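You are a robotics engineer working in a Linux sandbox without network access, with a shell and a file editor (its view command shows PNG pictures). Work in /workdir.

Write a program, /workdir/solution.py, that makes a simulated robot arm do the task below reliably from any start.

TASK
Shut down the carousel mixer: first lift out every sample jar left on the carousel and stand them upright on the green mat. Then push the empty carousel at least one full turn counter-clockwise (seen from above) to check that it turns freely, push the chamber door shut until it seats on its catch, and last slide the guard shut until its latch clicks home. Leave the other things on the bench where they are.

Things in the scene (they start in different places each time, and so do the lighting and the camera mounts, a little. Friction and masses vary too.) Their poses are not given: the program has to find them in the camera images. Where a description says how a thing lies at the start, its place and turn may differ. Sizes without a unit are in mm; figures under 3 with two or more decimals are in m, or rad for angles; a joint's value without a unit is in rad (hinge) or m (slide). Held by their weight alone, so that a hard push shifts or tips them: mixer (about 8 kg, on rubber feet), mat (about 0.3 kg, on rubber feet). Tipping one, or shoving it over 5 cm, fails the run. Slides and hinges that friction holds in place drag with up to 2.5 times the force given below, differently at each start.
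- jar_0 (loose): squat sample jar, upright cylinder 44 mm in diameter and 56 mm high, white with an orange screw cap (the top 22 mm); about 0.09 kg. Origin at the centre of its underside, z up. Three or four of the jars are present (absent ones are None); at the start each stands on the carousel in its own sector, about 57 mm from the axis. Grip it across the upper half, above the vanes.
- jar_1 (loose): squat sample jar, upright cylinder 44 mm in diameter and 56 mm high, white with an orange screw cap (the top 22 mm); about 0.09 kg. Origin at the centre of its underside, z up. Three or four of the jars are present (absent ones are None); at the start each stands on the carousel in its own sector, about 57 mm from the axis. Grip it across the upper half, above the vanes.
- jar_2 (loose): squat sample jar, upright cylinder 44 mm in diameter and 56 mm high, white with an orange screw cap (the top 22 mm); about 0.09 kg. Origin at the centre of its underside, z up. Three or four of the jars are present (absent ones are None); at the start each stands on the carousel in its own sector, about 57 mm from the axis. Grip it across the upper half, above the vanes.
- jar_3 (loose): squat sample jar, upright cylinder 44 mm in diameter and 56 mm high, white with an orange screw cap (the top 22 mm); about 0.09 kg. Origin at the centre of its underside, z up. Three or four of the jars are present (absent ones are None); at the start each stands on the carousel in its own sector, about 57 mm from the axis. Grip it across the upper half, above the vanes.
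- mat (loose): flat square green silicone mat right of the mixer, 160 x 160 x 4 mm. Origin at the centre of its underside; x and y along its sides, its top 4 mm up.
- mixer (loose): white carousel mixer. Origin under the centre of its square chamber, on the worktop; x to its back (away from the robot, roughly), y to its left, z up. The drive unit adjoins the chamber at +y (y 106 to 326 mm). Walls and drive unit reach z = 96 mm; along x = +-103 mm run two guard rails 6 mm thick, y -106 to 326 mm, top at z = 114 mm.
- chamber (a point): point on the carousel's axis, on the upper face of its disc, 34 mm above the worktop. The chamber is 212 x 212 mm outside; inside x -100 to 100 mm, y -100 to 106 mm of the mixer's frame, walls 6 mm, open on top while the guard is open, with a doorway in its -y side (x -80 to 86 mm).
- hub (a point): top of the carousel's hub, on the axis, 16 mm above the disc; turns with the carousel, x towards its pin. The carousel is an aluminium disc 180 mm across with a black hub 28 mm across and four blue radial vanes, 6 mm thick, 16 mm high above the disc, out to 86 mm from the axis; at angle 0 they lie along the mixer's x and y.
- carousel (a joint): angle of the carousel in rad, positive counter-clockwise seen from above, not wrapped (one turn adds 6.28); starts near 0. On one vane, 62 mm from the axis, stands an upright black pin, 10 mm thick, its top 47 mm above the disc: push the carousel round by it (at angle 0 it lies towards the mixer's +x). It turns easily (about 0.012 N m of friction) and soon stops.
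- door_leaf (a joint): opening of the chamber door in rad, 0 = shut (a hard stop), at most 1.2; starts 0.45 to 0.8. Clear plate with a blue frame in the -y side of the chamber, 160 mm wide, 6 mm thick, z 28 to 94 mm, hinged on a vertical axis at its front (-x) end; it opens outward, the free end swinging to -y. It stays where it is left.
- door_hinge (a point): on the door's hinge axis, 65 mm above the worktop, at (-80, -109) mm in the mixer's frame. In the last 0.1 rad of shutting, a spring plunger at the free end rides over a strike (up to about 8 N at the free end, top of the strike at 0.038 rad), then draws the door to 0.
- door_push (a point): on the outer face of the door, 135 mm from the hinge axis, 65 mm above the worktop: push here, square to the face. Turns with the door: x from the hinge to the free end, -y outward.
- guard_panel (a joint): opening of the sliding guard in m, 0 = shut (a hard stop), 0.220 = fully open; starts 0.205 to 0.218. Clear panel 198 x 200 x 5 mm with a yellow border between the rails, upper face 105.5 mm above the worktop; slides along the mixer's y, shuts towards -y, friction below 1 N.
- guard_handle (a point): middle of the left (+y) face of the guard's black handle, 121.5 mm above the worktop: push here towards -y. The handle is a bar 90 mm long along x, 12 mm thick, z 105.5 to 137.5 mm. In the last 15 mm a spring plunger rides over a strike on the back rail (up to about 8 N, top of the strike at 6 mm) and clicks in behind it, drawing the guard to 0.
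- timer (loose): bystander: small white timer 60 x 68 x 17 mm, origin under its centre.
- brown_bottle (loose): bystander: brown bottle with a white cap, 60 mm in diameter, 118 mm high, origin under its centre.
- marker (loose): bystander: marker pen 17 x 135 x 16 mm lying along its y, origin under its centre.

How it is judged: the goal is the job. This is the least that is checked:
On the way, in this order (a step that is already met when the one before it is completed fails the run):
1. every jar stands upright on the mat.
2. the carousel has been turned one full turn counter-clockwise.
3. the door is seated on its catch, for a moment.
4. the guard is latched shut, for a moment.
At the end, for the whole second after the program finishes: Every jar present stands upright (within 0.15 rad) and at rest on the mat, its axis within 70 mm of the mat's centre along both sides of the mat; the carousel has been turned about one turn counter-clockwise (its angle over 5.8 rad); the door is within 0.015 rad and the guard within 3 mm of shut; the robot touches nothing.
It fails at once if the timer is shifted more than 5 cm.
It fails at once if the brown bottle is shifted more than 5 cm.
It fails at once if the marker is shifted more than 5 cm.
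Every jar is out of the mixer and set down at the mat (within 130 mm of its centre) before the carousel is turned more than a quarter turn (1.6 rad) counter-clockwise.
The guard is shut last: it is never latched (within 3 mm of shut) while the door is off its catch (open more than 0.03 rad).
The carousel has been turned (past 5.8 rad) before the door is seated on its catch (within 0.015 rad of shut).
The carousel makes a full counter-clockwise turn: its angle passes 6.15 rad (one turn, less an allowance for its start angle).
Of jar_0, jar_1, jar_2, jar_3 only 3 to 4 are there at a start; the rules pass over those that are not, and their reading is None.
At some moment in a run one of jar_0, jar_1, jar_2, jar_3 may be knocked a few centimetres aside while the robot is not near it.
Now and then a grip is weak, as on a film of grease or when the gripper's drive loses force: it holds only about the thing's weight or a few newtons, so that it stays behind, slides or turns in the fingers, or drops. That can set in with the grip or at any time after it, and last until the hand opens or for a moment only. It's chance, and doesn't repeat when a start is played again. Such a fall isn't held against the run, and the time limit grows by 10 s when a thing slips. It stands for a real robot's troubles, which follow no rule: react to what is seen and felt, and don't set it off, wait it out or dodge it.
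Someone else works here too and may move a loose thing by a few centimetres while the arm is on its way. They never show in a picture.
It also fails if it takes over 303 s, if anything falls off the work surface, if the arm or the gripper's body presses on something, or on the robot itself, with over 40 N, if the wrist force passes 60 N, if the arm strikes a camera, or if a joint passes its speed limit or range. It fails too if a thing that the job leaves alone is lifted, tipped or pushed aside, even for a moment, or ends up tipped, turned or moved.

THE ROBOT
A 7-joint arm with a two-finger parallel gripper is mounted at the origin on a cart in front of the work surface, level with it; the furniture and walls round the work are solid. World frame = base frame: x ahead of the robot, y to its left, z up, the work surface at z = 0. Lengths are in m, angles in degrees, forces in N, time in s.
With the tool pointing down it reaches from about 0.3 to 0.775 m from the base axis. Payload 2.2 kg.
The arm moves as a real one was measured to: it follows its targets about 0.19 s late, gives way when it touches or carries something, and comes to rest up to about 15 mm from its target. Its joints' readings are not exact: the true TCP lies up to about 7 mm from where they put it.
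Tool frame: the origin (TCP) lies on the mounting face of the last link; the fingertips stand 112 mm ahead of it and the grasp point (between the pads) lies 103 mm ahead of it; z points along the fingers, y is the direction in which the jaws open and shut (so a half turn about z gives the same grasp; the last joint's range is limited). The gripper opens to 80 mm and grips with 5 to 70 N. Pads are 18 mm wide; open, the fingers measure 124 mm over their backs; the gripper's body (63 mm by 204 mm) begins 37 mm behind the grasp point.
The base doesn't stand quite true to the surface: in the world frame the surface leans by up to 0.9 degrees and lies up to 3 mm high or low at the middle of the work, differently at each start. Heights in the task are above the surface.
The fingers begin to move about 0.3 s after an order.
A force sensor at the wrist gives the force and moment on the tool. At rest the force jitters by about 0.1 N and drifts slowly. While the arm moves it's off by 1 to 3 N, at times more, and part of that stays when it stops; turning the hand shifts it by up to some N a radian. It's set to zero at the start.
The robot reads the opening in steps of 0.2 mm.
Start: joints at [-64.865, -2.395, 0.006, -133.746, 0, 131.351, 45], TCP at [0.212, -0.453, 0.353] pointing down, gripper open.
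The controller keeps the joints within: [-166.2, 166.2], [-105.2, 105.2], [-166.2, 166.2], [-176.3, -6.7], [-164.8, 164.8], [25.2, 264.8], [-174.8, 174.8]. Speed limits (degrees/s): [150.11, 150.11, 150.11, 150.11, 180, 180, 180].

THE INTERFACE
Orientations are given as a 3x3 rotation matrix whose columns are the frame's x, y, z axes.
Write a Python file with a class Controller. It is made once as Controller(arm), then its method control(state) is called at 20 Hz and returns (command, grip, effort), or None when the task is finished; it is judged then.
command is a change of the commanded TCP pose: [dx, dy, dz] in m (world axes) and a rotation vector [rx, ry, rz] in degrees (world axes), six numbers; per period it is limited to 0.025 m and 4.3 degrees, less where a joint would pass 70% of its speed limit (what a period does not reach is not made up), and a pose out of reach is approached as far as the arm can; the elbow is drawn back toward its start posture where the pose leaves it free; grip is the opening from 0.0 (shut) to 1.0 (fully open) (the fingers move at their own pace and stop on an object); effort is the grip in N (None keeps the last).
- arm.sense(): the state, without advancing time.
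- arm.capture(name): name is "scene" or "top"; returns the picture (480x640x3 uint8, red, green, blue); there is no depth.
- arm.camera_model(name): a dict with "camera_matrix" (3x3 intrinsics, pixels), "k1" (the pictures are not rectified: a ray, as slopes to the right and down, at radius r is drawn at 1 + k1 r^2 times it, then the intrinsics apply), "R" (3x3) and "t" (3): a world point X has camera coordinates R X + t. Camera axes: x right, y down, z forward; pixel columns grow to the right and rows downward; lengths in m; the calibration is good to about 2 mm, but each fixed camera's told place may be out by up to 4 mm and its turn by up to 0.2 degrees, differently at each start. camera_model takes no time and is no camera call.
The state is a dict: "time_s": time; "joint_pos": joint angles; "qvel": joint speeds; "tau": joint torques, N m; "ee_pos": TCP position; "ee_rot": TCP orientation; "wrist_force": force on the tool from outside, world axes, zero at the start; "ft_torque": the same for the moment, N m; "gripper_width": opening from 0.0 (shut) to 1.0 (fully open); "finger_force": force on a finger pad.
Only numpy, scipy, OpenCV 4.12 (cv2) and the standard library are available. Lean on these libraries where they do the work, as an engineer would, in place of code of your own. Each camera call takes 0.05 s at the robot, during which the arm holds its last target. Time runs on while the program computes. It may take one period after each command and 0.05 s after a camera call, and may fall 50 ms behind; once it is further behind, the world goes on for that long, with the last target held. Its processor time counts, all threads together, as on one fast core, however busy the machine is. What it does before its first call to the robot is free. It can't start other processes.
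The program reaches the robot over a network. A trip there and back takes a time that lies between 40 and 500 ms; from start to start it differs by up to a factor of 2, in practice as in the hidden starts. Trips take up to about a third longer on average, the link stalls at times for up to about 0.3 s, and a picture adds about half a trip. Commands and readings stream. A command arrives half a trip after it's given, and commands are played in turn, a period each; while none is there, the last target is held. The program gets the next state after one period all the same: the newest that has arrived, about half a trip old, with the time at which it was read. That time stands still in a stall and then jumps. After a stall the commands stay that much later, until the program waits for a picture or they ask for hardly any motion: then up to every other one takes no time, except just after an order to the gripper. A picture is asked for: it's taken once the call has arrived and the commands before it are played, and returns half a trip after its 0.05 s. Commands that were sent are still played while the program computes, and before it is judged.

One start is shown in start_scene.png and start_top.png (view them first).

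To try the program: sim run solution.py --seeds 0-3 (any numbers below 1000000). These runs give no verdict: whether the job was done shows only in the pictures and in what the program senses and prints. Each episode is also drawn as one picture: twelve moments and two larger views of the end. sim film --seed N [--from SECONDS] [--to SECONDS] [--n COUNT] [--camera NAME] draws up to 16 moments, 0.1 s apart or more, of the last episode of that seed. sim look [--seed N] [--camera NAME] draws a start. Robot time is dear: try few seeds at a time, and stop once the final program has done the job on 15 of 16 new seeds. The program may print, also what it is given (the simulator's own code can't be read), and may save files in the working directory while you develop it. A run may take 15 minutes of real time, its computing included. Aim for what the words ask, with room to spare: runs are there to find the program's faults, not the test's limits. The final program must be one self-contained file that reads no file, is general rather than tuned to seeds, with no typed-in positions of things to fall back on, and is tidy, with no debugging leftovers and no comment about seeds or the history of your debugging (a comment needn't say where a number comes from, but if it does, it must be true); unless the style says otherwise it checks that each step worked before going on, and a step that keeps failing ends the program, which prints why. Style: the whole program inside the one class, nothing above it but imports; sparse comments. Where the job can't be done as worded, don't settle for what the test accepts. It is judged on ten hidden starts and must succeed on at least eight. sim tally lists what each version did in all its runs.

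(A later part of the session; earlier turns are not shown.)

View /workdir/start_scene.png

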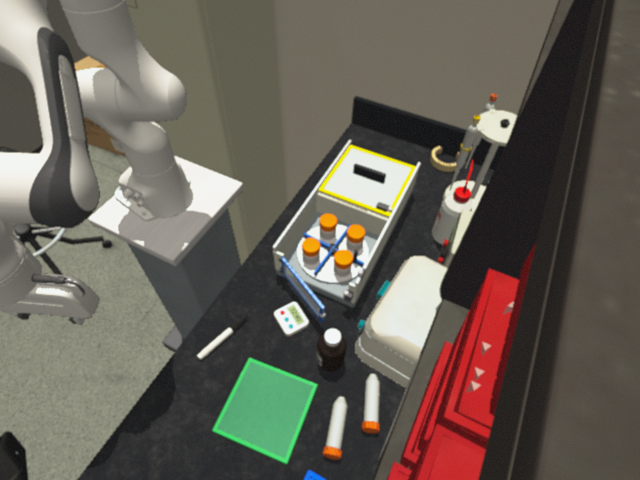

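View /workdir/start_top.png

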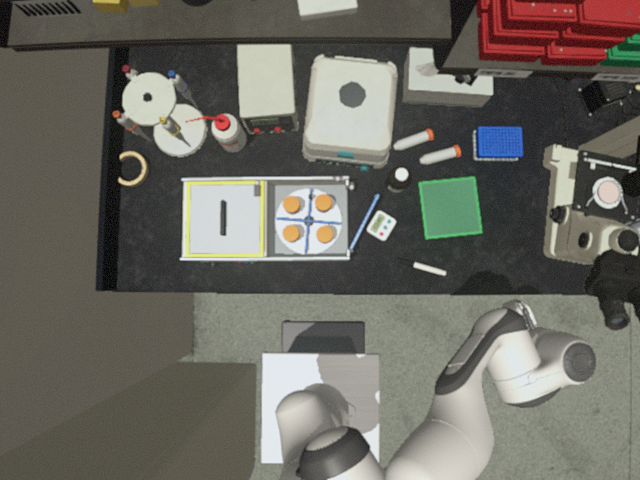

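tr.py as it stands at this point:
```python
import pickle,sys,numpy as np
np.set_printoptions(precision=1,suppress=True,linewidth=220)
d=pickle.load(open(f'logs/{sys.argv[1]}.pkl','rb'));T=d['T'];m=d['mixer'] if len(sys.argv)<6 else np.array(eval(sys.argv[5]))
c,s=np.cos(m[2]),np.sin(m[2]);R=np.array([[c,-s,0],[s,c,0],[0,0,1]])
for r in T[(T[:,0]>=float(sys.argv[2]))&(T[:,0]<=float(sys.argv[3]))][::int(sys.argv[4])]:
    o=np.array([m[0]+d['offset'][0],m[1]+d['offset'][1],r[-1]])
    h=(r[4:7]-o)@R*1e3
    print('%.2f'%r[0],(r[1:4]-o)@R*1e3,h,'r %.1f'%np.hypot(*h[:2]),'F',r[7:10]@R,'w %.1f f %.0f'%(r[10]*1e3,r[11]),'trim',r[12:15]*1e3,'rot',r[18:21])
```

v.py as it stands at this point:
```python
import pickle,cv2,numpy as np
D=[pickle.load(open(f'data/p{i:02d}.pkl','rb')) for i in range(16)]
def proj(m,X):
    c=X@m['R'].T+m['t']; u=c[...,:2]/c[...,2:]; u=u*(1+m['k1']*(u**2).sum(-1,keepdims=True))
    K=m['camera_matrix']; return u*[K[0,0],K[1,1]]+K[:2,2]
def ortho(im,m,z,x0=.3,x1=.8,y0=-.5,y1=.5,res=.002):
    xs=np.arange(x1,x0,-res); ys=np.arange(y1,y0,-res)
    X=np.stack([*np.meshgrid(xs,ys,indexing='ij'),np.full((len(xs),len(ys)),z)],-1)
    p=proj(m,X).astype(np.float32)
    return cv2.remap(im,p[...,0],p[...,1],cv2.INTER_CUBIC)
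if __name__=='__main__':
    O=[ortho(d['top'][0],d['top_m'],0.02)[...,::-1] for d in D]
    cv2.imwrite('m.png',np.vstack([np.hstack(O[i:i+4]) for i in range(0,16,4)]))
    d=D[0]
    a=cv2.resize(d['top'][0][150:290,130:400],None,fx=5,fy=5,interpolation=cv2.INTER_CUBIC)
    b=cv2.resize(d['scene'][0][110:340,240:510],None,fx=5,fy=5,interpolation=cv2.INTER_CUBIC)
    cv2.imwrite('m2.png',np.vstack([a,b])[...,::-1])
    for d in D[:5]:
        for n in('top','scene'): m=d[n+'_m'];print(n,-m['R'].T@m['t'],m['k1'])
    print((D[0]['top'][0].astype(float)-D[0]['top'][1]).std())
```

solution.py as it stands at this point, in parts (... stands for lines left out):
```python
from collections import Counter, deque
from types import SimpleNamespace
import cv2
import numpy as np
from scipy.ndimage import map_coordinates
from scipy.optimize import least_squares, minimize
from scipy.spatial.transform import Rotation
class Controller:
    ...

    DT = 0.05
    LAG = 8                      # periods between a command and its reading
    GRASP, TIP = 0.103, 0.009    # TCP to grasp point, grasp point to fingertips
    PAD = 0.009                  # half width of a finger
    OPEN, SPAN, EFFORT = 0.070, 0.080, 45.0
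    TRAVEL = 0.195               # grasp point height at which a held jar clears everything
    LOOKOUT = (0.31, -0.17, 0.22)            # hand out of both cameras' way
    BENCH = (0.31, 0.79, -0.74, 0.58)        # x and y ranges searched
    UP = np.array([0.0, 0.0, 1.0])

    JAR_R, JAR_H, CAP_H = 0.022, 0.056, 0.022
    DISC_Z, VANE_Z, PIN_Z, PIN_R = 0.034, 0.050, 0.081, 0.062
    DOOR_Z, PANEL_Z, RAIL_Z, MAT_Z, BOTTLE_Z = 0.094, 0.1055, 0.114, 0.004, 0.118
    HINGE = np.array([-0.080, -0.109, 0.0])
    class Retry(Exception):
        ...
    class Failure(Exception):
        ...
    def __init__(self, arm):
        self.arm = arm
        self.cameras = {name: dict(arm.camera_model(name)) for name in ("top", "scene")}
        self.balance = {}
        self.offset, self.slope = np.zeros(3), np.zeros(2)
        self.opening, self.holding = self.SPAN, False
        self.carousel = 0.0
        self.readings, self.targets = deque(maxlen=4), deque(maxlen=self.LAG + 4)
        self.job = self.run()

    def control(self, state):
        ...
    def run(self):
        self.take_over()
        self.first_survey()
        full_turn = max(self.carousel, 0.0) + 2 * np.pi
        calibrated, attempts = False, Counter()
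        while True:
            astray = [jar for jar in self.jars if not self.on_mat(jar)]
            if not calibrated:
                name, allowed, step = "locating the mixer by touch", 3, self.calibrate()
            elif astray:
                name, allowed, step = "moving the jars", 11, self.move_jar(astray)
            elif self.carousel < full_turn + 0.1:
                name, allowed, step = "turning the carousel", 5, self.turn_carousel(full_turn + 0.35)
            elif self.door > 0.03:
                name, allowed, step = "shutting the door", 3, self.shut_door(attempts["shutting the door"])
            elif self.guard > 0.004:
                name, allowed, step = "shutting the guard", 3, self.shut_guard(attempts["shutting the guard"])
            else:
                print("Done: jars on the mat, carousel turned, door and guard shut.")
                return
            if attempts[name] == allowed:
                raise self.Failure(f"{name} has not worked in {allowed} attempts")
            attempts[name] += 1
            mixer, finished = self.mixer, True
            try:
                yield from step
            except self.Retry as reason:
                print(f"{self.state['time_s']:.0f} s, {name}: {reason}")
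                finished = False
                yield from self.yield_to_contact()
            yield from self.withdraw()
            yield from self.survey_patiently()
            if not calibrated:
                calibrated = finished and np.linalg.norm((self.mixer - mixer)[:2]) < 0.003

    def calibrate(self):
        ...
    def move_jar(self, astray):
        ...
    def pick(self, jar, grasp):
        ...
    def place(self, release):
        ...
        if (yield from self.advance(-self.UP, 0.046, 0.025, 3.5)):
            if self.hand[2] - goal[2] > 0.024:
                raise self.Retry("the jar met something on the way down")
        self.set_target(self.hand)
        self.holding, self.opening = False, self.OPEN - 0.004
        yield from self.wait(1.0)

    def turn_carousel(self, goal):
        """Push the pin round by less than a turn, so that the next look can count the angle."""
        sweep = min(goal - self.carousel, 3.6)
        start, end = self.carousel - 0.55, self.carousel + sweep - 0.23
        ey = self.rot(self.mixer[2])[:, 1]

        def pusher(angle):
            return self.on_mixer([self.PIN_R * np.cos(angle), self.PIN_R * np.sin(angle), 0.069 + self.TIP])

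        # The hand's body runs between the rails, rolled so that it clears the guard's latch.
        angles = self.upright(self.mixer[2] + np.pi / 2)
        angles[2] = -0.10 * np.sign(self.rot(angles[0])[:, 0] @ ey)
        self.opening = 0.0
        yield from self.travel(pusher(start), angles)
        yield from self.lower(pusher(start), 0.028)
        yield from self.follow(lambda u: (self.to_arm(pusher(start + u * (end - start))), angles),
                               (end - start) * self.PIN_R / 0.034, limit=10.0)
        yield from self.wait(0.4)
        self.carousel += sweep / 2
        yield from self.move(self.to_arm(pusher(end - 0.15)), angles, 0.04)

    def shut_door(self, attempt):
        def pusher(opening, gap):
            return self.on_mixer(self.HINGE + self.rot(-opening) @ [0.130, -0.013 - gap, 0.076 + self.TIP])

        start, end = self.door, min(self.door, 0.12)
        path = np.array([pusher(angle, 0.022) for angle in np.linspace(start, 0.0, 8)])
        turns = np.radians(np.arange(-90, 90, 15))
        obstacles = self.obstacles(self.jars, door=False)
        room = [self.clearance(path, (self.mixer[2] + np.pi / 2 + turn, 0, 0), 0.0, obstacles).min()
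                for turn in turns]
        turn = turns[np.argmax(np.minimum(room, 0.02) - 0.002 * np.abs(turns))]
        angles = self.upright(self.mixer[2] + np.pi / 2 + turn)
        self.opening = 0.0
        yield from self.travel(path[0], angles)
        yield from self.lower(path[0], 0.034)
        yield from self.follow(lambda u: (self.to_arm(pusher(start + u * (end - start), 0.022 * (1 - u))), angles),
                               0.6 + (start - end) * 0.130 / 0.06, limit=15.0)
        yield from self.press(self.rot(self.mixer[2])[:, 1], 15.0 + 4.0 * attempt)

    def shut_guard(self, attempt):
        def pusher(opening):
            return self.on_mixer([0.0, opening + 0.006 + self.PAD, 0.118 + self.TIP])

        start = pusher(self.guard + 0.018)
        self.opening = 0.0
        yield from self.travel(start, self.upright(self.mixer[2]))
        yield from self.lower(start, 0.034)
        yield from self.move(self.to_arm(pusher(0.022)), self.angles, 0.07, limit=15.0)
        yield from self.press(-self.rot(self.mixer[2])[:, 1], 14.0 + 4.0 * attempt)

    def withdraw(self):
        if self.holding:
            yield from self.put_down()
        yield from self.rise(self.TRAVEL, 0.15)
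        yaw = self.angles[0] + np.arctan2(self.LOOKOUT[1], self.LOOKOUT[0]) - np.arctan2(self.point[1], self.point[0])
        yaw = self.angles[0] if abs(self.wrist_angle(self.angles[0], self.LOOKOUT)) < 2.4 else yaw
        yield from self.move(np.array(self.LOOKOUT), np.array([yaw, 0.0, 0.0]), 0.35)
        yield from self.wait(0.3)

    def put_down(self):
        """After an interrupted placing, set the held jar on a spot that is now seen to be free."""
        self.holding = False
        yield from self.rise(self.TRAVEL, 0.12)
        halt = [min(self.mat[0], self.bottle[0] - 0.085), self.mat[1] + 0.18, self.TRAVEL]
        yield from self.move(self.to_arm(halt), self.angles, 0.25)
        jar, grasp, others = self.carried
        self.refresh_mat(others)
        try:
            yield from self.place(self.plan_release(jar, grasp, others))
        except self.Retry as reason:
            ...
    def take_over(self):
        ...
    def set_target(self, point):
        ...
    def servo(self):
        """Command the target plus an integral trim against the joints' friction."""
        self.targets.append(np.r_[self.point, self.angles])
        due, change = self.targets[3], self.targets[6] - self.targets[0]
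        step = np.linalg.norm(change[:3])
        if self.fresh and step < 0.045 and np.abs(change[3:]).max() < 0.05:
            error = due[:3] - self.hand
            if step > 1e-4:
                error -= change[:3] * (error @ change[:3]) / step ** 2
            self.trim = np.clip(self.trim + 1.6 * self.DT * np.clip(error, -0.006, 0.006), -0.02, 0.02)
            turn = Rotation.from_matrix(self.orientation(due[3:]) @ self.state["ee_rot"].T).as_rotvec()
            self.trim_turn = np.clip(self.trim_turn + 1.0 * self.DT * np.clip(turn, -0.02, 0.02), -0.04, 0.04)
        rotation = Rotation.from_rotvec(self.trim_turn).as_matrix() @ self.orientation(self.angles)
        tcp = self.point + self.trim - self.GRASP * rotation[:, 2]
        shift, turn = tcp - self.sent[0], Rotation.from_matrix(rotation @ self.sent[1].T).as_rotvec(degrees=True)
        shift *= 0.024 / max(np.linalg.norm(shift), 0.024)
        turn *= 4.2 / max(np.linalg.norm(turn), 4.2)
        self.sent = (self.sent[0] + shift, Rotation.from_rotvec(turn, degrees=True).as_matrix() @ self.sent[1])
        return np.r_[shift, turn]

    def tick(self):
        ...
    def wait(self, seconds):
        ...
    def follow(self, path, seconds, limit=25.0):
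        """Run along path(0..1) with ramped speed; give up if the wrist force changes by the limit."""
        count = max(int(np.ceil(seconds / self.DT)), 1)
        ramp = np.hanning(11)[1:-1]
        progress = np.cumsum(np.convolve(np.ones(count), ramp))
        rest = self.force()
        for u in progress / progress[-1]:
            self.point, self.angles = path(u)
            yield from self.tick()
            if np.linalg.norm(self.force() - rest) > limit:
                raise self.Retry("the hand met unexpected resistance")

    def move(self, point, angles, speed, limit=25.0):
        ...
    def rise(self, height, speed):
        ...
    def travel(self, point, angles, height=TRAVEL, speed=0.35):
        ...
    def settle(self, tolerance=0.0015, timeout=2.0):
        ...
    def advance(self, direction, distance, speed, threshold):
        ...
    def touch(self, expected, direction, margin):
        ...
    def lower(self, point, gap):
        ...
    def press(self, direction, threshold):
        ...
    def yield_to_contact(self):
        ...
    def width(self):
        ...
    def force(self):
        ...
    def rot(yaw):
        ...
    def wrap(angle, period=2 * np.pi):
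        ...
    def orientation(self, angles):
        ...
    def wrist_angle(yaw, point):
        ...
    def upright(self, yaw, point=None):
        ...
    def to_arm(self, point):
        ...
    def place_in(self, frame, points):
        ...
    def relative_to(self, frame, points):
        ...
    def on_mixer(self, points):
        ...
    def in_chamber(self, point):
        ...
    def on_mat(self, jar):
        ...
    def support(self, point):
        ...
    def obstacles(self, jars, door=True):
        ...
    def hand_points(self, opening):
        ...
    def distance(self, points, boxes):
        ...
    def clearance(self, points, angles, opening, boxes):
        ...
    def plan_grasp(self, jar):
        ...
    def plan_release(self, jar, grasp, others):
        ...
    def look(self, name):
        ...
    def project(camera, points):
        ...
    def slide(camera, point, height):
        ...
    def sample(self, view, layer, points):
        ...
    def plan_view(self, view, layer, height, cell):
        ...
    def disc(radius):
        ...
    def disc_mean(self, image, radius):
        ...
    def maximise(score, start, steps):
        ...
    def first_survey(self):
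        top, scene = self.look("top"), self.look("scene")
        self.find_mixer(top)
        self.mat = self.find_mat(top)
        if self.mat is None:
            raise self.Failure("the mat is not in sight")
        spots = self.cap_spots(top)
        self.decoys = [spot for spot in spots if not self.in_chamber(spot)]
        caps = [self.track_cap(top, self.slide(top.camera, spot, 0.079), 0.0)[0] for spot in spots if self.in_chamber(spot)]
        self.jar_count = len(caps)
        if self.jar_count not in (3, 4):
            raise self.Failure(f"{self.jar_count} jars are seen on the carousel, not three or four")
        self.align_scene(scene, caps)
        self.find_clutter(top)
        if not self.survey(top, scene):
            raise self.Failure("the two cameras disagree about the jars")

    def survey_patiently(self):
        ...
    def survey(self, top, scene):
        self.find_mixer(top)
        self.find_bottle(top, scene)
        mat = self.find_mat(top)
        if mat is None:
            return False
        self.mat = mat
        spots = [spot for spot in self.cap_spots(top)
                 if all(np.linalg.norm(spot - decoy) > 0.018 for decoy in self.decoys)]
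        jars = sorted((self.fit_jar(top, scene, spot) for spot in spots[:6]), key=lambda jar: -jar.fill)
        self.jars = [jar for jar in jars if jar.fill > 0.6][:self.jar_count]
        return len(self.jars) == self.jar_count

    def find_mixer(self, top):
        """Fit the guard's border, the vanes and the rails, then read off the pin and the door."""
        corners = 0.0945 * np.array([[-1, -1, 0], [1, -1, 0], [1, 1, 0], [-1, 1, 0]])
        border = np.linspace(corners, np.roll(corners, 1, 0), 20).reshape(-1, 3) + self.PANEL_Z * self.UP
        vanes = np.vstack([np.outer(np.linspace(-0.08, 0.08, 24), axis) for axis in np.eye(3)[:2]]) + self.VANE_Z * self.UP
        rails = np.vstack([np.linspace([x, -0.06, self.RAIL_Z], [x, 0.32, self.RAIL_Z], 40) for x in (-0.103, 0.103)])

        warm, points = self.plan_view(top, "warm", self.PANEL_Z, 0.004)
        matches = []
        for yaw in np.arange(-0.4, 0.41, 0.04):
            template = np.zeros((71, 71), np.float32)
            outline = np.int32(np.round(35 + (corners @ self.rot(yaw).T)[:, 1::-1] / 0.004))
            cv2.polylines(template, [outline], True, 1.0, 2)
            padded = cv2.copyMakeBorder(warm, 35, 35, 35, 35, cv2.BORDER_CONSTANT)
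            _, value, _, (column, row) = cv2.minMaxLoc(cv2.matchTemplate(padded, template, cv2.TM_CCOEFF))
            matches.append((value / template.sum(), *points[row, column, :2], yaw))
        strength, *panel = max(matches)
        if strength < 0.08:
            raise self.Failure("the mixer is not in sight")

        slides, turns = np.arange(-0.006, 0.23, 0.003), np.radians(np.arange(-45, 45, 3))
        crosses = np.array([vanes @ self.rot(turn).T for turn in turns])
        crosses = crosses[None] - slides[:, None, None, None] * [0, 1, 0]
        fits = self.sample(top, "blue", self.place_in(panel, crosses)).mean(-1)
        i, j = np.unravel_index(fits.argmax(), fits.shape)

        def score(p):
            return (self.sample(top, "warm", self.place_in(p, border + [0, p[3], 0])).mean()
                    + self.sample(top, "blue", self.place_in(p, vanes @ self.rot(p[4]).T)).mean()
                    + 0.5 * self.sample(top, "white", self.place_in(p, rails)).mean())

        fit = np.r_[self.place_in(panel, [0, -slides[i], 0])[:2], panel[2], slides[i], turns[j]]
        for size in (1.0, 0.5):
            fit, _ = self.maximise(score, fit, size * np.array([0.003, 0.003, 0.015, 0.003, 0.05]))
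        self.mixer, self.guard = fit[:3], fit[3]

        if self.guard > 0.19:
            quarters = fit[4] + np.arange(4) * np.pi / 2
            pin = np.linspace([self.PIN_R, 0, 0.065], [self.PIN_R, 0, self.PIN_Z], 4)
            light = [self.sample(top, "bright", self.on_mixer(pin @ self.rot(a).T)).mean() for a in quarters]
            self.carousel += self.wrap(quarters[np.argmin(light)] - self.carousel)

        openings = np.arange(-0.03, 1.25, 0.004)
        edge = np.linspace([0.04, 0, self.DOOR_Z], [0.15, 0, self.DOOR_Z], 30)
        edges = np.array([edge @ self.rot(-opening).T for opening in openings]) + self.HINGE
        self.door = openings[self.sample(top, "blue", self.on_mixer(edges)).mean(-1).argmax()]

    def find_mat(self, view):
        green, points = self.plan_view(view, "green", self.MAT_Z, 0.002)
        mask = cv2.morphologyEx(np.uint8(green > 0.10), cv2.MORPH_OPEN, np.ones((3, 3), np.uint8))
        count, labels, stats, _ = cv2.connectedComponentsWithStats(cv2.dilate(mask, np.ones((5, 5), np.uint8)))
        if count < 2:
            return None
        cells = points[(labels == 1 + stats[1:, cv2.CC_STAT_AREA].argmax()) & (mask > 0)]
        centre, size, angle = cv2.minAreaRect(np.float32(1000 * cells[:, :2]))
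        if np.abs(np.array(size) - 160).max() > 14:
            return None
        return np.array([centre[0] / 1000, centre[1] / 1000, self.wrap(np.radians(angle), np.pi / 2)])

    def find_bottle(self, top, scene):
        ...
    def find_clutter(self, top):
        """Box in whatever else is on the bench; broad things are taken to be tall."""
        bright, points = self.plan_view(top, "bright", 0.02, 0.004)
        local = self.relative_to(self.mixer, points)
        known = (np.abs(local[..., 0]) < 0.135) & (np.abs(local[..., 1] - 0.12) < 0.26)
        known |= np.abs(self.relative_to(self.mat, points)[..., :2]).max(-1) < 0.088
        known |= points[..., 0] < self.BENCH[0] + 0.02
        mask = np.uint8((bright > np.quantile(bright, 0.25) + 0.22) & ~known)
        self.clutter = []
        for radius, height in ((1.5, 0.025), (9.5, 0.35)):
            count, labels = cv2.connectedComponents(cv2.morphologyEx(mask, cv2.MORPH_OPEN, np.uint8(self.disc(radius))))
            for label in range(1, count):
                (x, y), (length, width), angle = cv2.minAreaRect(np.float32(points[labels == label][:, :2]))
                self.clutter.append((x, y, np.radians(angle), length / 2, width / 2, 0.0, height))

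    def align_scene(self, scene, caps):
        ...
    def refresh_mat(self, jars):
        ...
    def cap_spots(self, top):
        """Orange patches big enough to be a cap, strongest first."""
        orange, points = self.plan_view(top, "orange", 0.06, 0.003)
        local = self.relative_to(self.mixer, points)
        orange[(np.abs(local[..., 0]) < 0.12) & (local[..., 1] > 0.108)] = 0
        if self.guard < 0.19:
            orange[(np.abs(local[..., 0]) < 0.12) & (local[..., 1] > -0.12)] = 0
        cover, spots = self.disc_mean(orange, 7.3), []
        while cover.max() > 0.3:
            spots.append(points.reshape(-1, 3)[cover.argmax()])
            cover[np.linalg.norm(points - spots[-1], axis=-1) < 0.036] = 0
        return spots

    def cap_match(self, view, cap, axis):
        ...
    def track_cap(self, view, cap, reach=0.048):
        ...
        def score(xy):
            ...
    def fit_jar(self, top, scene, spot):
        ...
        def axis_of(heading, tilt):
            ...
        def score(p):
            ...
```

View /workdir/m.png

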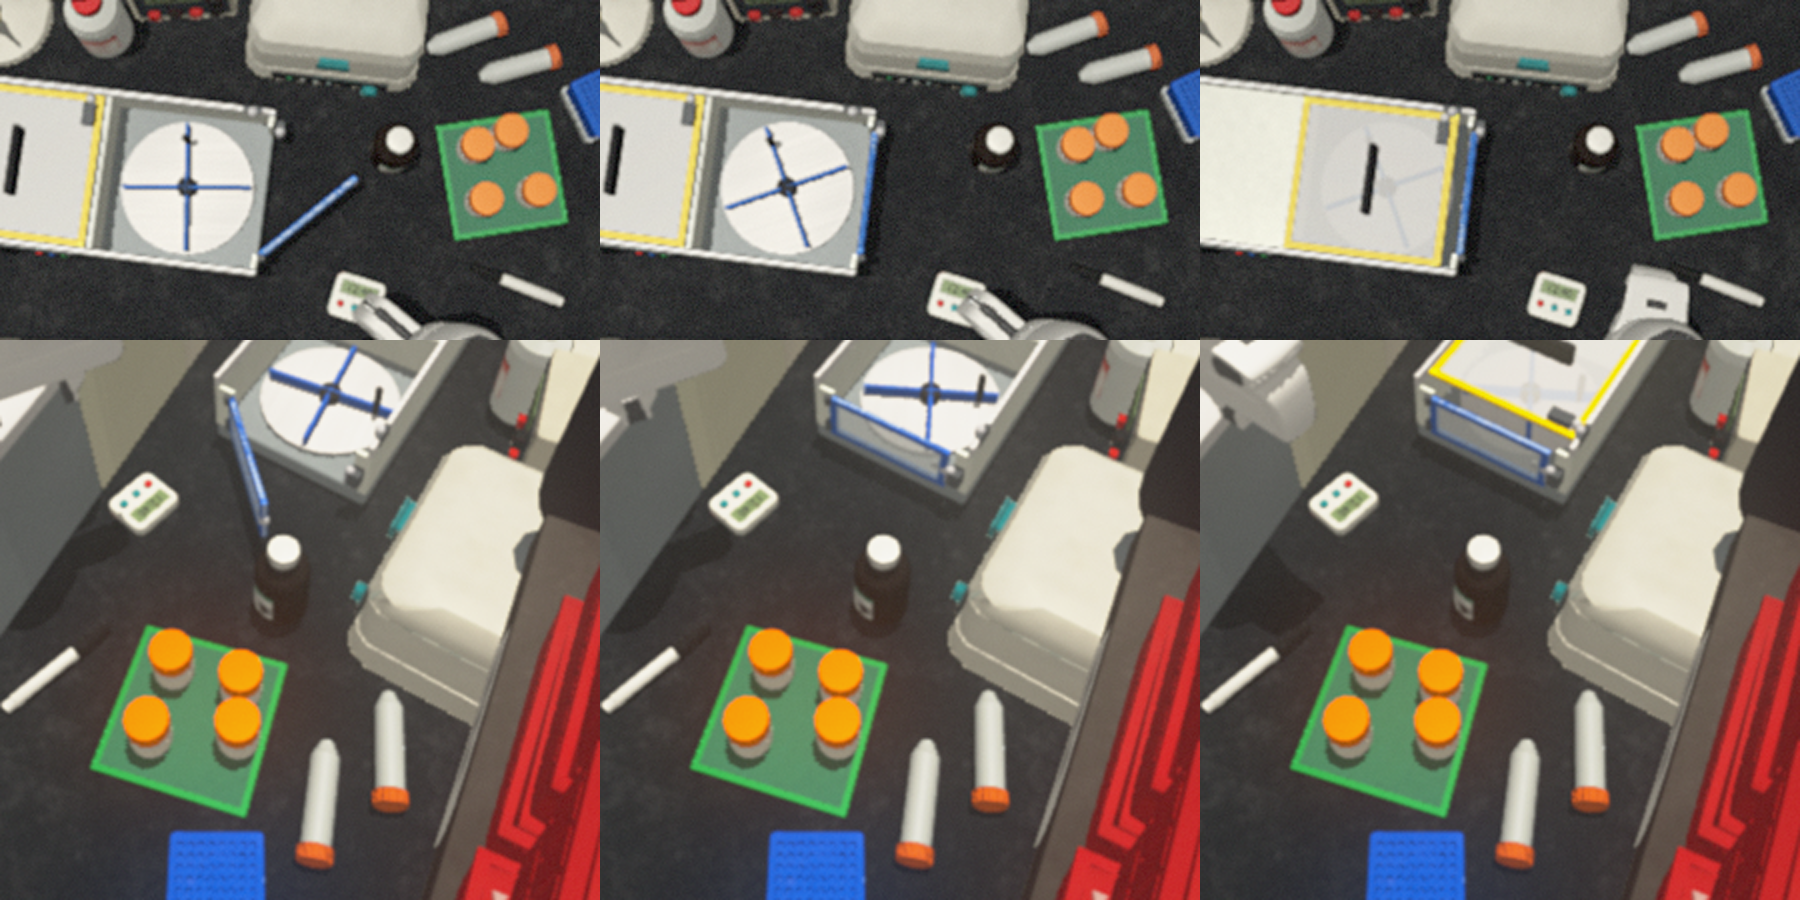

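```bash
cd /workdir; python3 - <<'E'
s=open('solution.py').read()
def between(a,b,new):
    global s
    i=s.index(a);j=s.index(b,i);s=s[:i]+new+s[j:]
def rep(a,b):
    global s
    assert a in s,a
    s=s.replace(a,b)
between('    def turn_carousel','    def withdraw','''    def turn_carousel(self, goal):
        """Push the pin round by less than a turn, so that the next look can count the angle.

        The hand turns with the carousel, to keep the fingers' flat side square to the pin's
        path, and is rolled inward, to keep its body above the rails.
        """
        start = self.carousel
        wrist = self.wrist_angle(self.mixer[2] + start, self.mixer)
        flips = np.ceil((wrist - 3.05) / np.pi)
        sweep = min(goal - start, 3.4, wrist - flips * np.pi + 2.6)
        least_yaw = self.wrist_angle(2.6, self.mixer)

        def pose(angle, gap=0.0):
            point = self.on_mixer(self.rot(angle) @ [self.PIN_R - 0.004, -0.005 - self.PAD - gap, 0.076])
            yaw = max(self.mixer[2] + angle + flips * np.pi, least_yaw)
            return point, np.array([yaw, 0.0, -0.42 * (-1) ** flips])

        def path(u):
            travelled = u * (sweep + 0.2) - 0.2
            point, angles = pose(start + max(travelled, 0.0), -min(travelled, 0.0) * self.PIN_R)
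            return self.to_arm(point), angles

        self.opening = 0.003
        behind, angles = pose(start, 0.2 * self.PIN_R)
        yield from self.travel(behind, angles)
        yield from self.lower(behind, 0.032)
        yield from self.follow(path, (sweep + 0.2) / 0.55, limit=10.0)
        yield from self.wait(0.4)
        self.carousel += sweep / 2
        yield from self.move(self.to_arm(pose(start + sweep, 0.012)[0]), self.angles, 0.05)

    def shut_door(self, firmly):
        def pusher(opening, standoff):
            return self.on_mixer(self.HINGE + self.rot(-opening) @ [0.130, -0.003 - standoff, 0.076 + self.TIP])

        start, end = self.door, min(self.door, 0.16)
        path = np.array([pusher(angle, 0.036) for angle in np.linspace(start, 0.0, 8)])
        turns = np.radians(np.arange(-90, 90, 15))
        obstacles = self.obstacles(self.jars, door=False)
        room = [self.clearance(path, (self.mixer[2] + np.pi / 2 + turn, 0, 0), 0.0, obstacles).min()
                for turn in turns]
        turn = turns[np.argmax(np.minimum(room, 0.02) - 0.002 * np.abs(turns))]
        angles = self.upright(self.mixer[2] + np.pi / 2 + turn)
        finger = 0.017 * abs(np.cos(turn)) + self.PAD * abs(np.sin(turn))

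        def swing(u):
            return self.to_arm(pusher(start + u * (end - start), 0.036 + u * (finger - 0.036))), angles

        self.opening = 0.0
        yield from self.travel(path[0], angles)
        yield from self.lower(path[0], 0.034)
        yield from self.follow(swing, 0.6 + (start - end) * 0.130 / 0.06, limit=15.0)
        yield from self.press(pusher(0.0, finger), self.rot(self.mixer[2])[:, 1], firmly)

    def shut_guard(self, firmly):
        def pusher(opening):
            return self.on_mixer([0.0, opening + 0.006 + self.PAD, 0.118 + self.TIP])

        start = pusher(self.guard + 0.018)
        self.opening, self.covered = 0.0, True
        yield from self.travel(start, self.upright(self.mixer[2]))
        yield from self.lower(start, 0.034)
        yield from self.move(self.to_arm(pusher(0.020)), self.angles, 0.07, limit=15.0)
        yield from self.press(pusher(0.0), -self.rot(self.mixer[2])[:, 1], firmly)

''')
between('    def press','    def width','''    def press(self, home, direction, firmly):
        """Push over a catch until the stop behind it is felt, then back off."""
        yield from self.wait(0.3)
        home, rest = self.to_arm(home), self.force()
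        for _ in range(110):
            self.point = self.point + direction * 0.025 * self.DT
            yield
            arrived = (home - self.hand) @ direction < 0.004 and not firmly
            if (rest - self.force()) @ direction > (12.0 if arrived else 30.0):
                break
        else:
            raise self.Retry("the stop was not felt")
        yield from self.move(self.hand - 0.015 * direction, self.angles, 0.09, limit=45.0)
        yield from self.wait(0.2)

    def yield_to_contact(self):
        held, self.holding = self.holding, False
        yield from self.wait(0.4)
        self.set_target(self.hand)
        self.trim = np.zeros(3)
        yield from self.wait(0.4)
        self.holding = held and self.width() > 2 * self.JAR_R - 0.012

''')
rep('self.shut_door(attempts["shutting the door"])','self.shut_door(attempts["shutting the door"] > 0)')
rep('self.shut_guard(attempts["shutting the guard"])','self.shut_guard(attempts["shutting the guard"] > 0)')
rep("        self.carousel = 0.0\n","        self.carousel, self.covered = 0.0, False\n")
rep("if self.fresh and step < 0.045 and np.abs(change[3:]).max() < 0.05:","swing = np.abs(change[3:]).max()\n        if self.fresh and step < 0.045 and swing < 0.2:")
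rep("            turn = Rotation.from_matrix(self.orientation(due","        if self.fresh and step < 0.045 and swing < 0.05:\n            turn = Rotation.from_matrix(self.orientation(due")
rep("""            if np.linalg.norm(self.force() - rest) > limit:""","""            rest = rest + 0.02 * (self.force() - rest)     # the sensor drifts as the hand turns
            if np.linalg.norm(self.force() - rest) > limit:""")
rep("((1.5, 0.025), (9.5, 0.35))","((1.5, 0.025), (9.5, 0.07), (14.5, 0.35))")
rep("broad things are taken to be tall","the broader a thing, the taller it is taken to be")
rep("(0.31, -0.17, 0.22)","(0.28, -0.19, 0.22)")
rep('''        """Fit the guard's border, the vanes and the rails, then read off the pin and the door."""
''','''        """Fit the guard's border, the vanes and the rails, and tell the vanes apart by the pin."""
''')
rep('''        corners = 0.0945 * np.array([[-1, -1, 0], [1, -1, 0], [1, 1, 0], [-1, 1, 0]])
        border = np.linspace(corners, np.roll(corners, 1, 0), 20).reshape(-1, 3) + self.PANEL_Z * self.UP
''','''        border = self.guard_border()
''')
rep("(corners @ self.rot(yaw).T)","(border @ self.rot(yaw).T)")
rep("    def find_mixer(self, top):",'''    def guard_border(self):
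        corners = 0.0945 * np.array([[-1, -1, 0], [1, -1, 0], [1, 1, 0], [-1, 1, 0]]) + self.PANEL_Z * self.UP
        return np.linspace(corners, np.roll(corners, 1, 0), 20, axis=1).reshape(-1, 3)

    def find_mixer(self, top):''')
between("        if self.guard > 0.19:\n            quarters","    def find_mat",'''        quarters = fit[4] + np.arange(4) * np.pi / 2
        pin = np.linspace([self.PIN_R, 0, 0.065], [self.PIN_R, 0, self.PIN_Z], 4)
        light = [self.sample(top, "bright", self.on_mixer(pin @ self.rot(a).T)).mean() for a in quarters]
        self.carousel += self.wrap(quarters[np.argmin(light)] - self.carousel)

    def find_guard(self, top):
        openings = np.arange(-0.02, 0.23, 0.0005)
        borders = self.guard_border() + openings[:, None, None] * [0, 1, 0]
        self.guard = openings[self.sample(top, "warm", self.on_mixer(borders)).mean(-1).argmax()]

    def find_door(self, top):
        """The outer edge of the blue frame's top gives the angle; the inner one is blurred by its side."""
        openings = np.arange(-0.1, 1.3, 0.002)
        edge = np.linspace([0.06, -0.003, self.DOOR_Z], [0.145, -0.003, self.DOOR_Z], 30)
        edges = np.array([edge @ self.rot(-opening).T for opening in openings]) + self.HINGE
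        blue = self.sample(top, "blue", self.on_mixer(edges)).mean(-1)
        self.door = openings[blue > (blue.max() + np.median(blue)) / 2].max()

''')
rep('''        self.find_mixer(top)
        self.find_bottle''','''        if self.covered:
            self.find_guard(top)
        else:
            self.find_mixer(top)
        self.find_door(top)
        self.find_bottle''')
rep("        if self.guard < 0.19:\n            orange","        if self.covered:\n            orange")
open('solution.py','w').write(s)
E
cat > rp.py <<'E'
import pickle,sys,numpy as np
from solution import Controller
np.set_printoptions(precision=4,suppress=True,linewidth=200)
d=pickle.load(open(f'logs/{sys.argv[1]}.pkl','rb'))
class A:
    def capture(s,n): return s.cur[n]
    def camera_model(s,n): return d['raw'][n]
a=A();c=Controller(a);P=d['pics'];first=True
for i,(t,n,im) in enumerate(P):
    if n!='top':continue
    a.cur={'top':im,'scene':P[i+1][2]}
    c.covered=t>float(sys.argv[2])
    if first: c.first_survey();first=False
    else: c.survey(c.look('top'),c.look('scene'))
    print(round(t),c.mixer,c.guard,c.door,[(j.upright,round(j.fill,2)) for j in c.jars])
E
python3 rp.py 000 180
python3 - <<'E'
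import numpy as np,pickle
from solution import Controller
class A:
    def __init__(s,d): s.d=d
    def capture(s,n): return s.d[n][0]
    def camera_model(s,n): return s.d[n+'_m']
for i in range(16):
    d=pickle.load(open(f'data/p{i:02d}.pkl','rb'));c=Controller(A(d));c.state=d['st'];c.hand=d['st']['ee_pos'];c.take_over();c.first_survey()
    out=[]
    c.angles=np.array([-1.6,0,0])
    js=list(c.jars);placed=[]
    from types import SimpleNamespace as N
    for k in range(4):
        j=js[0];g=c.plan_grasp(j);r=c.plan_release(j,g,placed);placed.append(N(cap=np.r_[r.point[:2],.049],axis=c.UP,upright=True));out.append((tuple(np.int32(np.round(c.relative_to(c.mat,r.point)[:2]*1e3)).tolist()),round(float(r.room),3)))
    B=[b for b in c.obstacles([]) if b[6]>.09];rm=[]
    for a in np.arange(0,6.28,.1):
        p=c.on_mixer(c.rot(a)@[.058,-.014,.076]);rm.append(c.clearance([p],(c.mixer[2]+a,0,-.42),0.003,B)[0])
    print(i,round(c.door,3),out,'turn room %.4f at %.1f'%(min(rm),np.argmin(rm)*.1))
E
```

```text
0 [ 0.5224  0.1303 -0.1226] 0.21502804241132362 0.8100000000000008 [(True, 0.94), (True, 0.94), (True, 0.94), (True, 0.93)]
30 [ 0.5225  0.1302 -0.122 ] 0.21731648157150468 0.8240000000000008 [(True, 0.94), (True, 0.94), (True, 0.94), (True, 0.93)]
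49 [ 0.5228  0.1303 -0.121 ] 0.21719454549344516 0.8120000000000008 [(True, 0.98), (True, 0.93), (True, 0.93), (True, 0.92)]
68 [ 0.5228  0.1303 -0.1209] 0.21715380729191397 0.8300000000000008 [(True, 0.98), (True, 0.98), (True, 0.93), (True, 0.93)]
88 [ 0.5228  0.1303 -0.1208] 0.21716559575007896 0.8300000000000008 [(True, 0.99), (True, 0.98), (True, 0.98), (True, 0.93)]
109 [ 0.5228  0.1303 -0.1211] 0.2172209408028128 0.8200000000000008 [(True, 0.99), (True, 0.99), (True, 0.98), (True, 0.98)]
125 [ 0.5225  0.1304 -0.1221] 0.21713372448176968 0.8260000000000008 [(True, 0.99), (True, 0.99), (True, 0.98), (True, 0.98)]
143 [ 0.5228  0.1303 -0.1213] 0.2172398100150198 0.8060000000000008 [(True, 0.99), (True, 0.99), (True, 0.98), (True, 0.98)]
155 [ 0.5227  0.1304 -0.1215] 0.21713355926502423 0.8080000000000008 [(True, 0.99), (True, 0.99), (True, 0.98), (True, 0.98)]
169 [ 0.5227  0.1304 -0.1213] 0.21728220463098416 0.04000000000000012 [(True, 0.99), (True, 0.99), (True, 0.98), (True, 0.98)]
186 [ 0.5227  0.1304 -0.1213] 0.015500000000000031 0.04000000000000012 [(True, 0.99), (True, 0.99), (True, 0.98), (True, 0.98)]
203 [ 0.5227  0.1304 -0.1213] 0.015500000000000031 0.04000000000000012 [(True, 0.99), (True, 0.99), (True, 0.98), (True, 0.98)]
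219 [ 0.5227  0.1304 -0.1213] 0.015500000000000031 0.04000000000000012 [(True, 0.99), (True, 0.99), (True, 0.98), (True, 0.98)]
0 0.81 [((-36, -36), 0.044), ((36, -36), 0.02), ((-36, 36), 0.021), ((36, 36), 0.015)] turn room 0.0143 at 2.3
1 0.64 [((-36, -36), 0.05), ((36, -36), 0.024), ((-36, 36), 0.017), ((36, 36), 0.015)] turn room 0.0143 at 2.3
2 0.75 [((-36, -36), 0.05), ((36, 36), 0.05), ((36, -36), 0.015), ((-36, 36), 0.015)] turn room 0.0143 at 2.3
3 0.656 [((-36, -36), 0.05), ((36, -36), 0.024), ((36, 36), 0.024), ((-36, 36), 0.015)] turn room 0.0134 at 6.2
4 0.618 [((-36, -36), 0.05), ((36, 36), 0.05), ((36, -36), 0.015), ((-36, 36), 0.015)] turn room 0.0116 at 0.1
5 0.628 [((-36, -36), 0.05), ((36, 36), 0.026), ((36, -36), 0.015), ((-36, 36), 0.015)] turn room 0.0097 at 0.2
6 0.728 [((-36, -36), 0.049), ((36, -36), 0.024), ((-36, 36), 0.023), ((36, 24), 0.011)] turn room 0.0113 at 6.0
7 0.81 [((-36, -36), 0.05), ((36, -36), 0.022), ((36, 36), 0.024), ((-36, 36), 0.015)] turn room 0.0143 at 2.3
8 0.626 [((-36, -36), 0.05), ((36, -36), 0.024), ((36, 36), 0.024), ((-36, 36), 0.015)] turn room 0.0143 at 2.3
9 0.81 [((-36, -36), 0.05), ((36, 36), 0.036), ((-36, 36), 0.015), ((36, -36), 0.015)] turn room 0.0143 at 2.3
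10 0.534 [((-36, -36), 0.05), ((36, -36), 0.024), ((-36, 36), 0.022), ((36, 36), 0.015)] turn room 0.0114 at 6.2
11 0.818 [((-36, -36), 0.04), ((36, -36), 0.024), ((-36, 36), 0.023), ((36, 36), 0.015)] turn room 0.0143 at 2.3
12 0.58 [((-36, -36), 0.05), ((36, -36), 0.024), ((36, 36), 0.024), ((-36, 36), 0.015)] turn room 0.0143 at 2.3
13 0.84 [((-36, -36), 0.05), ((36, -36), 0.024), ((36, 36), 0.024), ((-36, 36), 0.015)] turn room 0.0106 at 6.1
14 0.688 [((-36, -36), 0.05), ((36, -36), 0.024), ((-36, 36), 0.024), ((36, 36), 0.015)] turn room 0.0143 at 2.3
15 0.554 [((-36, -36), 0.05), ((36, -36), 0.024), ((-36, 36), 0.024), ((36, 36), 0.015)] turn room 0.0143 at 2.3
```

```bash
cd /workdir; python3 - <<'E'
s=open('solution.py').read()
s=s.replace('[0.06, -0.003, self.DOOR_Z], [0.145, -0.003, self.DOOR_Z]','[0.08, -0.005, self.DOOR_Z], [0.145, -0.005, self.DOOR_Z]')
s=s.replace('''        blue = self.sample(top, "blue", self.on_mixer(edges)).mean(-1)
''','''        edges = self.on_mixer(edges)
        blue = (self.sample(top, "blue", edges) * self.sample(top, "bright", edges)).mean(-1)
''')
s=s.replace("self.door > 0.03:","self.door > 0.045:")
open('solution.py','w').write(s)
E
python3 rp.py 000 180 | cut -c1-70; cat solution.py wrap.txt > dev.py; sim run dev.py --seeds 1-2; cat logs/001.txt; tail -22 logs/002.txt
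```

```text
0 [ 0.5224  0.1303 -0.1226] 0.21502804241132362 0.7640000000000008 [(T
30 [ 0.5225  0.1302 -0.122 ] 0.21731648157150468 0.7780000000000008 [(
49 [ 0.5228  0.1303 -0.121 ] 0.21719454549344516 0.7680000000000008 [(
68 [ 0.5228  0.1303 -0.1209] 0.21715380729191397 0.7820000000000008 [(
88 [ 0.5228  0.1303 -0.1208] 0.21716559575007896 0.7820000000000008 [(
109 [ 0.5228  0.1303 -0.1211] 0.2172209408028128 0.7740000000000008 [(
125 [ 0.5225  0.1304 -0.1221] 0.21713372448176968 0.7800000000000008 [
143 [ 0.5228  0.1303 -0.1213] 0.2172398100150198 0.7640000000000008 [(
155 [ 0.5227  0.1304 -0.1215] 0.21713355926502423 0.7660000000000008 [
169 [ 0.5227  0.1304 -0.1213] 0.21728220463098416 -0.00199999999999991
186 [ 0.5227  0.1304 -0.1213] 0.015500000000000031 -0.0039999999999999
203 [ 0.5227  0.1304 -0.1213] 0.015500000000000031 -0.0039999999999999
219 [ 0.5227  0.1304 -0.1213] 0.015500000000000031 -0.0039999999999999
seed 1: ran (183.32 s, 1.93 s of it while the program computed)
  peaks (forces smoothed over 0.04 s; joint_speed as a share of its limit): {'wrist_N': 22.65, 'joint_speed': 0.68}; upsets: ['jar_2 knocked at 48.8 s']
  printed:
    Done: jars on the mat, carousel turned, door and guard shut.
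    /workdir/logs/002 181.4 SURVEY True [0.5147 0.1294 0.0643] g 0.0000 c 6.428 d 0.004 mat [ 0.5301 -0.3536  0.1297] b [ 0.586 -0.194] M[40 38 49]0.98 | M[-34 -32  49]0.97 | M[ 42 -32  49]0.97
seed 2: ran (177.64 s, 1.81 s of it while the program computed)
  peaks (forces smoothed over 0.04 s; joint_speed as a share of its limit): {'wrist_N': 21.94, 'joint_speed': 0.69}; upsets: ['mat was moved 19 mm at 43.1 s', 'jar_3 knocked at 49.6 s']
  printed:
    63 s, moving the jars: the jar slipped out of the fingers
    Done: jars on the mat, carousel turned, door and guard shut.
    /workdir/logs/001 175.7 SURVEY True [ 0.519   0.044  -0.1044] g -0.0005 c 6.471 d 0.012 mat [ 0.5444 -0.4117  0.0345] b [ 0.616 -0.182] M[39 37 49]0.98 | M[-50 -24  49]0.98 | M[ 40 -34  49]0.98
seed 1 drawn, picture: /workdir/pics/film_21_1.png
seed 2 drawn, picture: /workdir/pics/film_21_2.png
2 run
0.0 SURVEY True [ 0.5186  0.0431 -0.1061] g 0.2086 c 0.021 d 0.708 mat [ 0.5281 -0.4032  0.0328] b [ 0.616 -0.182] C[-39  44  79]0.94 | C[ 43 -42  79]0.94 | C[-42 -42  79]0.93
6.2   adv [-0. -0. -1.] True at [  3.4431 146.2558 120.1067] dF [-2.5 -0.4  6. ]
6.9 touch [-0. -0. -1.] [3.5567 0.8842 5.6067]
11.6   adv [0.1 1.  0. ] True at [ 0.8843 95.6143 97.5748] dF [-1.7 -4.3  1.8]
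12.3 touch [0.1 1.  0. ] [ 0.7326 -1.4716  5.1815]
18.2   adv [-1.   0.1 -0. ] True at [-89.791  -44.1908 111.1445] dF [ 4.2 -0.3 -3.8]
18.9 touch [-1.   0.1 -0. ] [ 1.1411 -0.7013  2.7512]
22.8   adv [-0. -0. -1.] True at [-106.5818  -45.6986  119.8112] dF [-6.4 -0.6 11.1]
23.5 touch [-0. -0. -1.] [-2.5802 -1.8213  2.418 ]
27.8   adv [-0. -0. -1.] True at [101.0963 -45.6884 121.5037] dF [-1.7 -0.1  4.6]
28.5 touch [-0. -0. -1.] [-0.9105 -1.9889  4.1105]
28.5 cal [ 0.0011 -0.0015  0.0038] [0.0095 0.0114]
31.1 SURVEY True [ 0.5186  0.0431 -0.1064] g 0.2110 c 0.021 d 0.700 mat [ 0.5281 -0.4031  0.0333] b [ 0.616 -0.182] C[ 43 -42  79]0.94 | C[-39  44  79]0.94 | C[-43 -42  79]0.93
31.1 pick [0.4717 0.0054 0.074 ] [-98.   0.   0.] room 0.0098
33.3   track [-0.1 -0.8] 0.92
37.5   adv [-0. -0. -1.] False at [-46.2136 -42.7593  77.0374] dF [-0.2 -0.1  0.1]
40.5 lifted w 0.0430 f 45.0
41.8 place [-0.036 -0.036  0.044] [-103.    0.    0.] room 0.0500
47.0   adv [-0. -0. -1.] True at [  27.6402 -484.4601   46.0727] dF [-0.2  0.6  3.8]
51.0 SURVEY True [ 0.5186  0.0432 -0.1058] g 0.2107 c 0.024 d 0.708 mat [ 0.5444 -0.412   0.0286] b [ 0.616 -0.182] M[-50 -25  49]0.98 | C[ 30 -27  79]0.96 | C[-39  44  79]0.94
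51.0 pick [0.5451 0.0128 0.074 ] [-90.   0.   0.] room 0.0181
53.4   track [-0.9 -2.4] 0.91
58.5   adv [-0. -0. -1.] False at [ 25.5846 -27.8421  76.2048] dF [-0.4 -0.1 -0. ]
65.8 SURVEY True [ 0.5186  0.0436 -0.1063] g 0.2105 c 0.025 d 0.708 mat [ 0.5445 -0.4118  0.0312] b [ 0.616 -0.182] M[-50 -25  49]0.98 | C[ 35 -26  79]0.97 | C[-39  44  79]0.94
65.8 pick [0.5504 0.0136 0.074 ] [-90.   0.   0.] room 0.0134
68.2   track [-0.7 -1.8] 0.89
73.3   adv [-0. -0. -1.] False at [ 31.5672 -27.0219  75.867 ] dF [-0.2 -0.2 -0.4]
76.4 lifted w 0.0430 f 45.0
77.8   track [1.8 1.5] 0.98
77.8 place [0.036 0.036 0.044] [-88.   0.   0.] room 0.0420
82.7   adv [-0. -0. -1.] True at [ 106.3809 -410.213    45.5633] dF [-0.7  1.   4.3]
86.8 SURVEY True [ 0.5186  0.0431 -0.1058] g 0.2110 c 0.021 d 0.710 mat [ 0.5443 -0.412   0.027 ] b [ 0.616 -0.182] M[39 38 49]0.98 | M[-49 -25  49]0.98 | C[-39  44  79]0.94
86.8 pick [0.4844 0.0912 0.081 ] [-52.   0.   0.] room 0.0080
89.1   track [-1.4  1.4] 0.98
92.1   adv [-0. -0. -1.] False at [-39.3768  44.0636  84.0916] dF [-0.1 -0.3 -0.8]
95.3 lifted w 0.0430 f 45.0
97.1   track [0.1 1.4] 0.97
97.1   track [1.8 1.5] 0.98
97.1 place [ 0.036 -0.036  0.051] [-43.   0.   0.] room 0.0184
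102.1   adv [-0. -0. -1.] True at [ 114.8557 -481.1861   53.3003] dF [-0.9  0.6  3.5]
106.3 SURVEY True [ 0.5186  0.0429 -0.1063] g 0.2111 c 0.023 d 0.698 mat [ 0.5444 -0.4118  0.0333] b [ 0.616 -0.182] M[39 38 49]0.98 | M[-50 -25  49]0.98 | M[ 40 -34  49]0.98
113.0   adv [-0. -0. -1.] False at [ 58.7292 -24.8991  76.1739] dF [0.2 0.3 0.5]
124.2 SURVEY True [ 0.5186  0.0428 -0.1064] g 0.2112 c 3.267 d 0.702 mat [ 0.5444 -0.412   0.0278] b [ 0.616 -0.182] M[39 38 49]0.98 | M[-49 -25  49]0.98 | M[ 40 -33  49]0.98
131.3   adv [-0. -0. -1.] False at [-58.586   18.0629  84.2933] dF [-0.5 -0.2 -0.4]
143.1 SURVEY True [ 0.5187  0.0428 -0.1058] g 0.2113 c 6.469 d 0.710 mat [ 0.5444 -0.4118  0.0333] b [ 0.616 -0.182] M[39 38 49]0.98 | M[-50 -24  49]0.98 | M[ 40 -34  49]0.98
148.9   adv [-0. -0. -1.] False at [  -6.9162 -223.5      85.3653] dF [-0.3  0.3 -0.1]
158.7 SURVEY True [ 0.519   0.044  -0.1044] g 0.2111 c 6.471 d 0.000 mat [ 0.5445 -0.4118  0.0333] b [ 0.616 -0.182] M[39 38 49]0.98 | M[-50 -25  49]0.98 | M[ 40 -34  49]0.98
165.6   adv [-0. -0. -1.] False at [ -1.3523 243.2429 128.2078] dF [ 0.2 -0.  -0.2]
175.7 SURVEY True [ 0.519   0.044  -0.1044] g -0.0005 c 6.471 d 0.012 mat [ 0.5444 -0.4117  0.0345] b [ 0.616 -0.182] M[39 37 49]0.98 | M[-50 -24  49]0.98 | M[ 40 -34  49]0.98
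79.0 lifted w 0.0428 f 45.0
80.8   track [-0.4  1. ] 0.99
80.8 place [ 0.036 -0.036  0.055] [-113.    0.    0.] room 0.0223
85.9   adv [-0. -0. -1.] True at [  24.8142 -516.9743   56.4947] dF [-0.7  0.4  4.1]
90.0 SURVEY True [0.5145 0.1284 0.0633] g 0.2167 c -0.031 d 0.600 mat [ 0.5302 -0.3537  0.1304] b [ 0.586 -0.194] M[-34 -32  49]0.97 | M[ 42 -32  49]0.97 | C[ 45 -36  79]0.95
90.0 pick [0.5613 0.0955 0.074 ] [-75.   0.   0.] room 0.0052
92.3   track [ 0.3 -0.4] 0.96
97.5   adv [-0. -0. -1.] False at [ 40.8328 -36.0169  75.4083] dF [ 0.2  0.4 -0.4]
100.5 lifted w 0.0430 f 45.0
102.1   track [-0.4  0.9] 0.99
102.1   track [-0.4  0.6] 0.99
102.1 place [0.036 0.036 0.044] [-23.   0.   0.] room 0.0199
107.2   adv [-0. -0. -1.] True at [  19.8594 -444.294    42.5467] dF [-0.6  0.   3.6]
111.3 SURVEY True [0.5145 0.1284 0.0631] g 0.2166 c -0.029 d 0.594 mat [ 0.5301 -0.3538  0.1283] b [ 0.586 -0.194] M[40 38 49]0.98 | M[-34 -32  49]0.97 | M[ 42 -32  49]0.97
118.2   adv [-0. -0. -1.] False at [ 57.4609 -27.7553  75.6429] dF [-0.   0.3 -0.1]
129.6 SURVEY True [0.5145 0.1286 0.0631] g 0.2164 c 3.220 d 0.596 mat [ 0.5302 -0.3536  0.1283] b [ 0.586 -0.194] M[40 38 49]0.98 | M[-34 -32  49]0.97 | M[ 42 -32  49]0.97
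136.3   adv [-0. -0. -1.] False at [-58.8492  21.2749  80.3727] dF [-0.2  0.   0.2]
148.3 SURVEY True [0.5146 0.1287 0.0634] g 0.2163 c 6.427 d 0.598 mat [ 0.5301 -0.3538  0.1297] b [ 0.586 -0.194] M[40 38 49]0.98 | M[-34 -32  49]0.97 | M[ 42 -32  49]0.97
154.4   adv [-0. -0. -1.] False at [   5.1986 -214.1263   84.9969] dF [-0.2 -0.3 -0.3]
164.4 SURVEY True [0.5147 0.1294 0.0643] g 0.2165 c 6.428 d 0.000 mat [ 0.5302 -0.3537  0.1275] b [ 0.586 -0.194] M[40 38 49]0.98 | M[-34 -32  49]0.97 | M[ 42 -32  49]0.97
170.3   adv [-0. -0. -1.] False at [  2.2122 251.0721 127.4805] dF [-0.3  0.1 -0.3]
181.4 SURVEY True [0.5147 0.1294 0.0643] g 0.0000 c 6.428 d 0.004 mat [ 0.5301 -0.3536  0.1297] b [ 0.586 -0.194] M[40 38 49]0.98 | M[-34 -32  49]0.97 | M[ 42 -32  49]0.97
```

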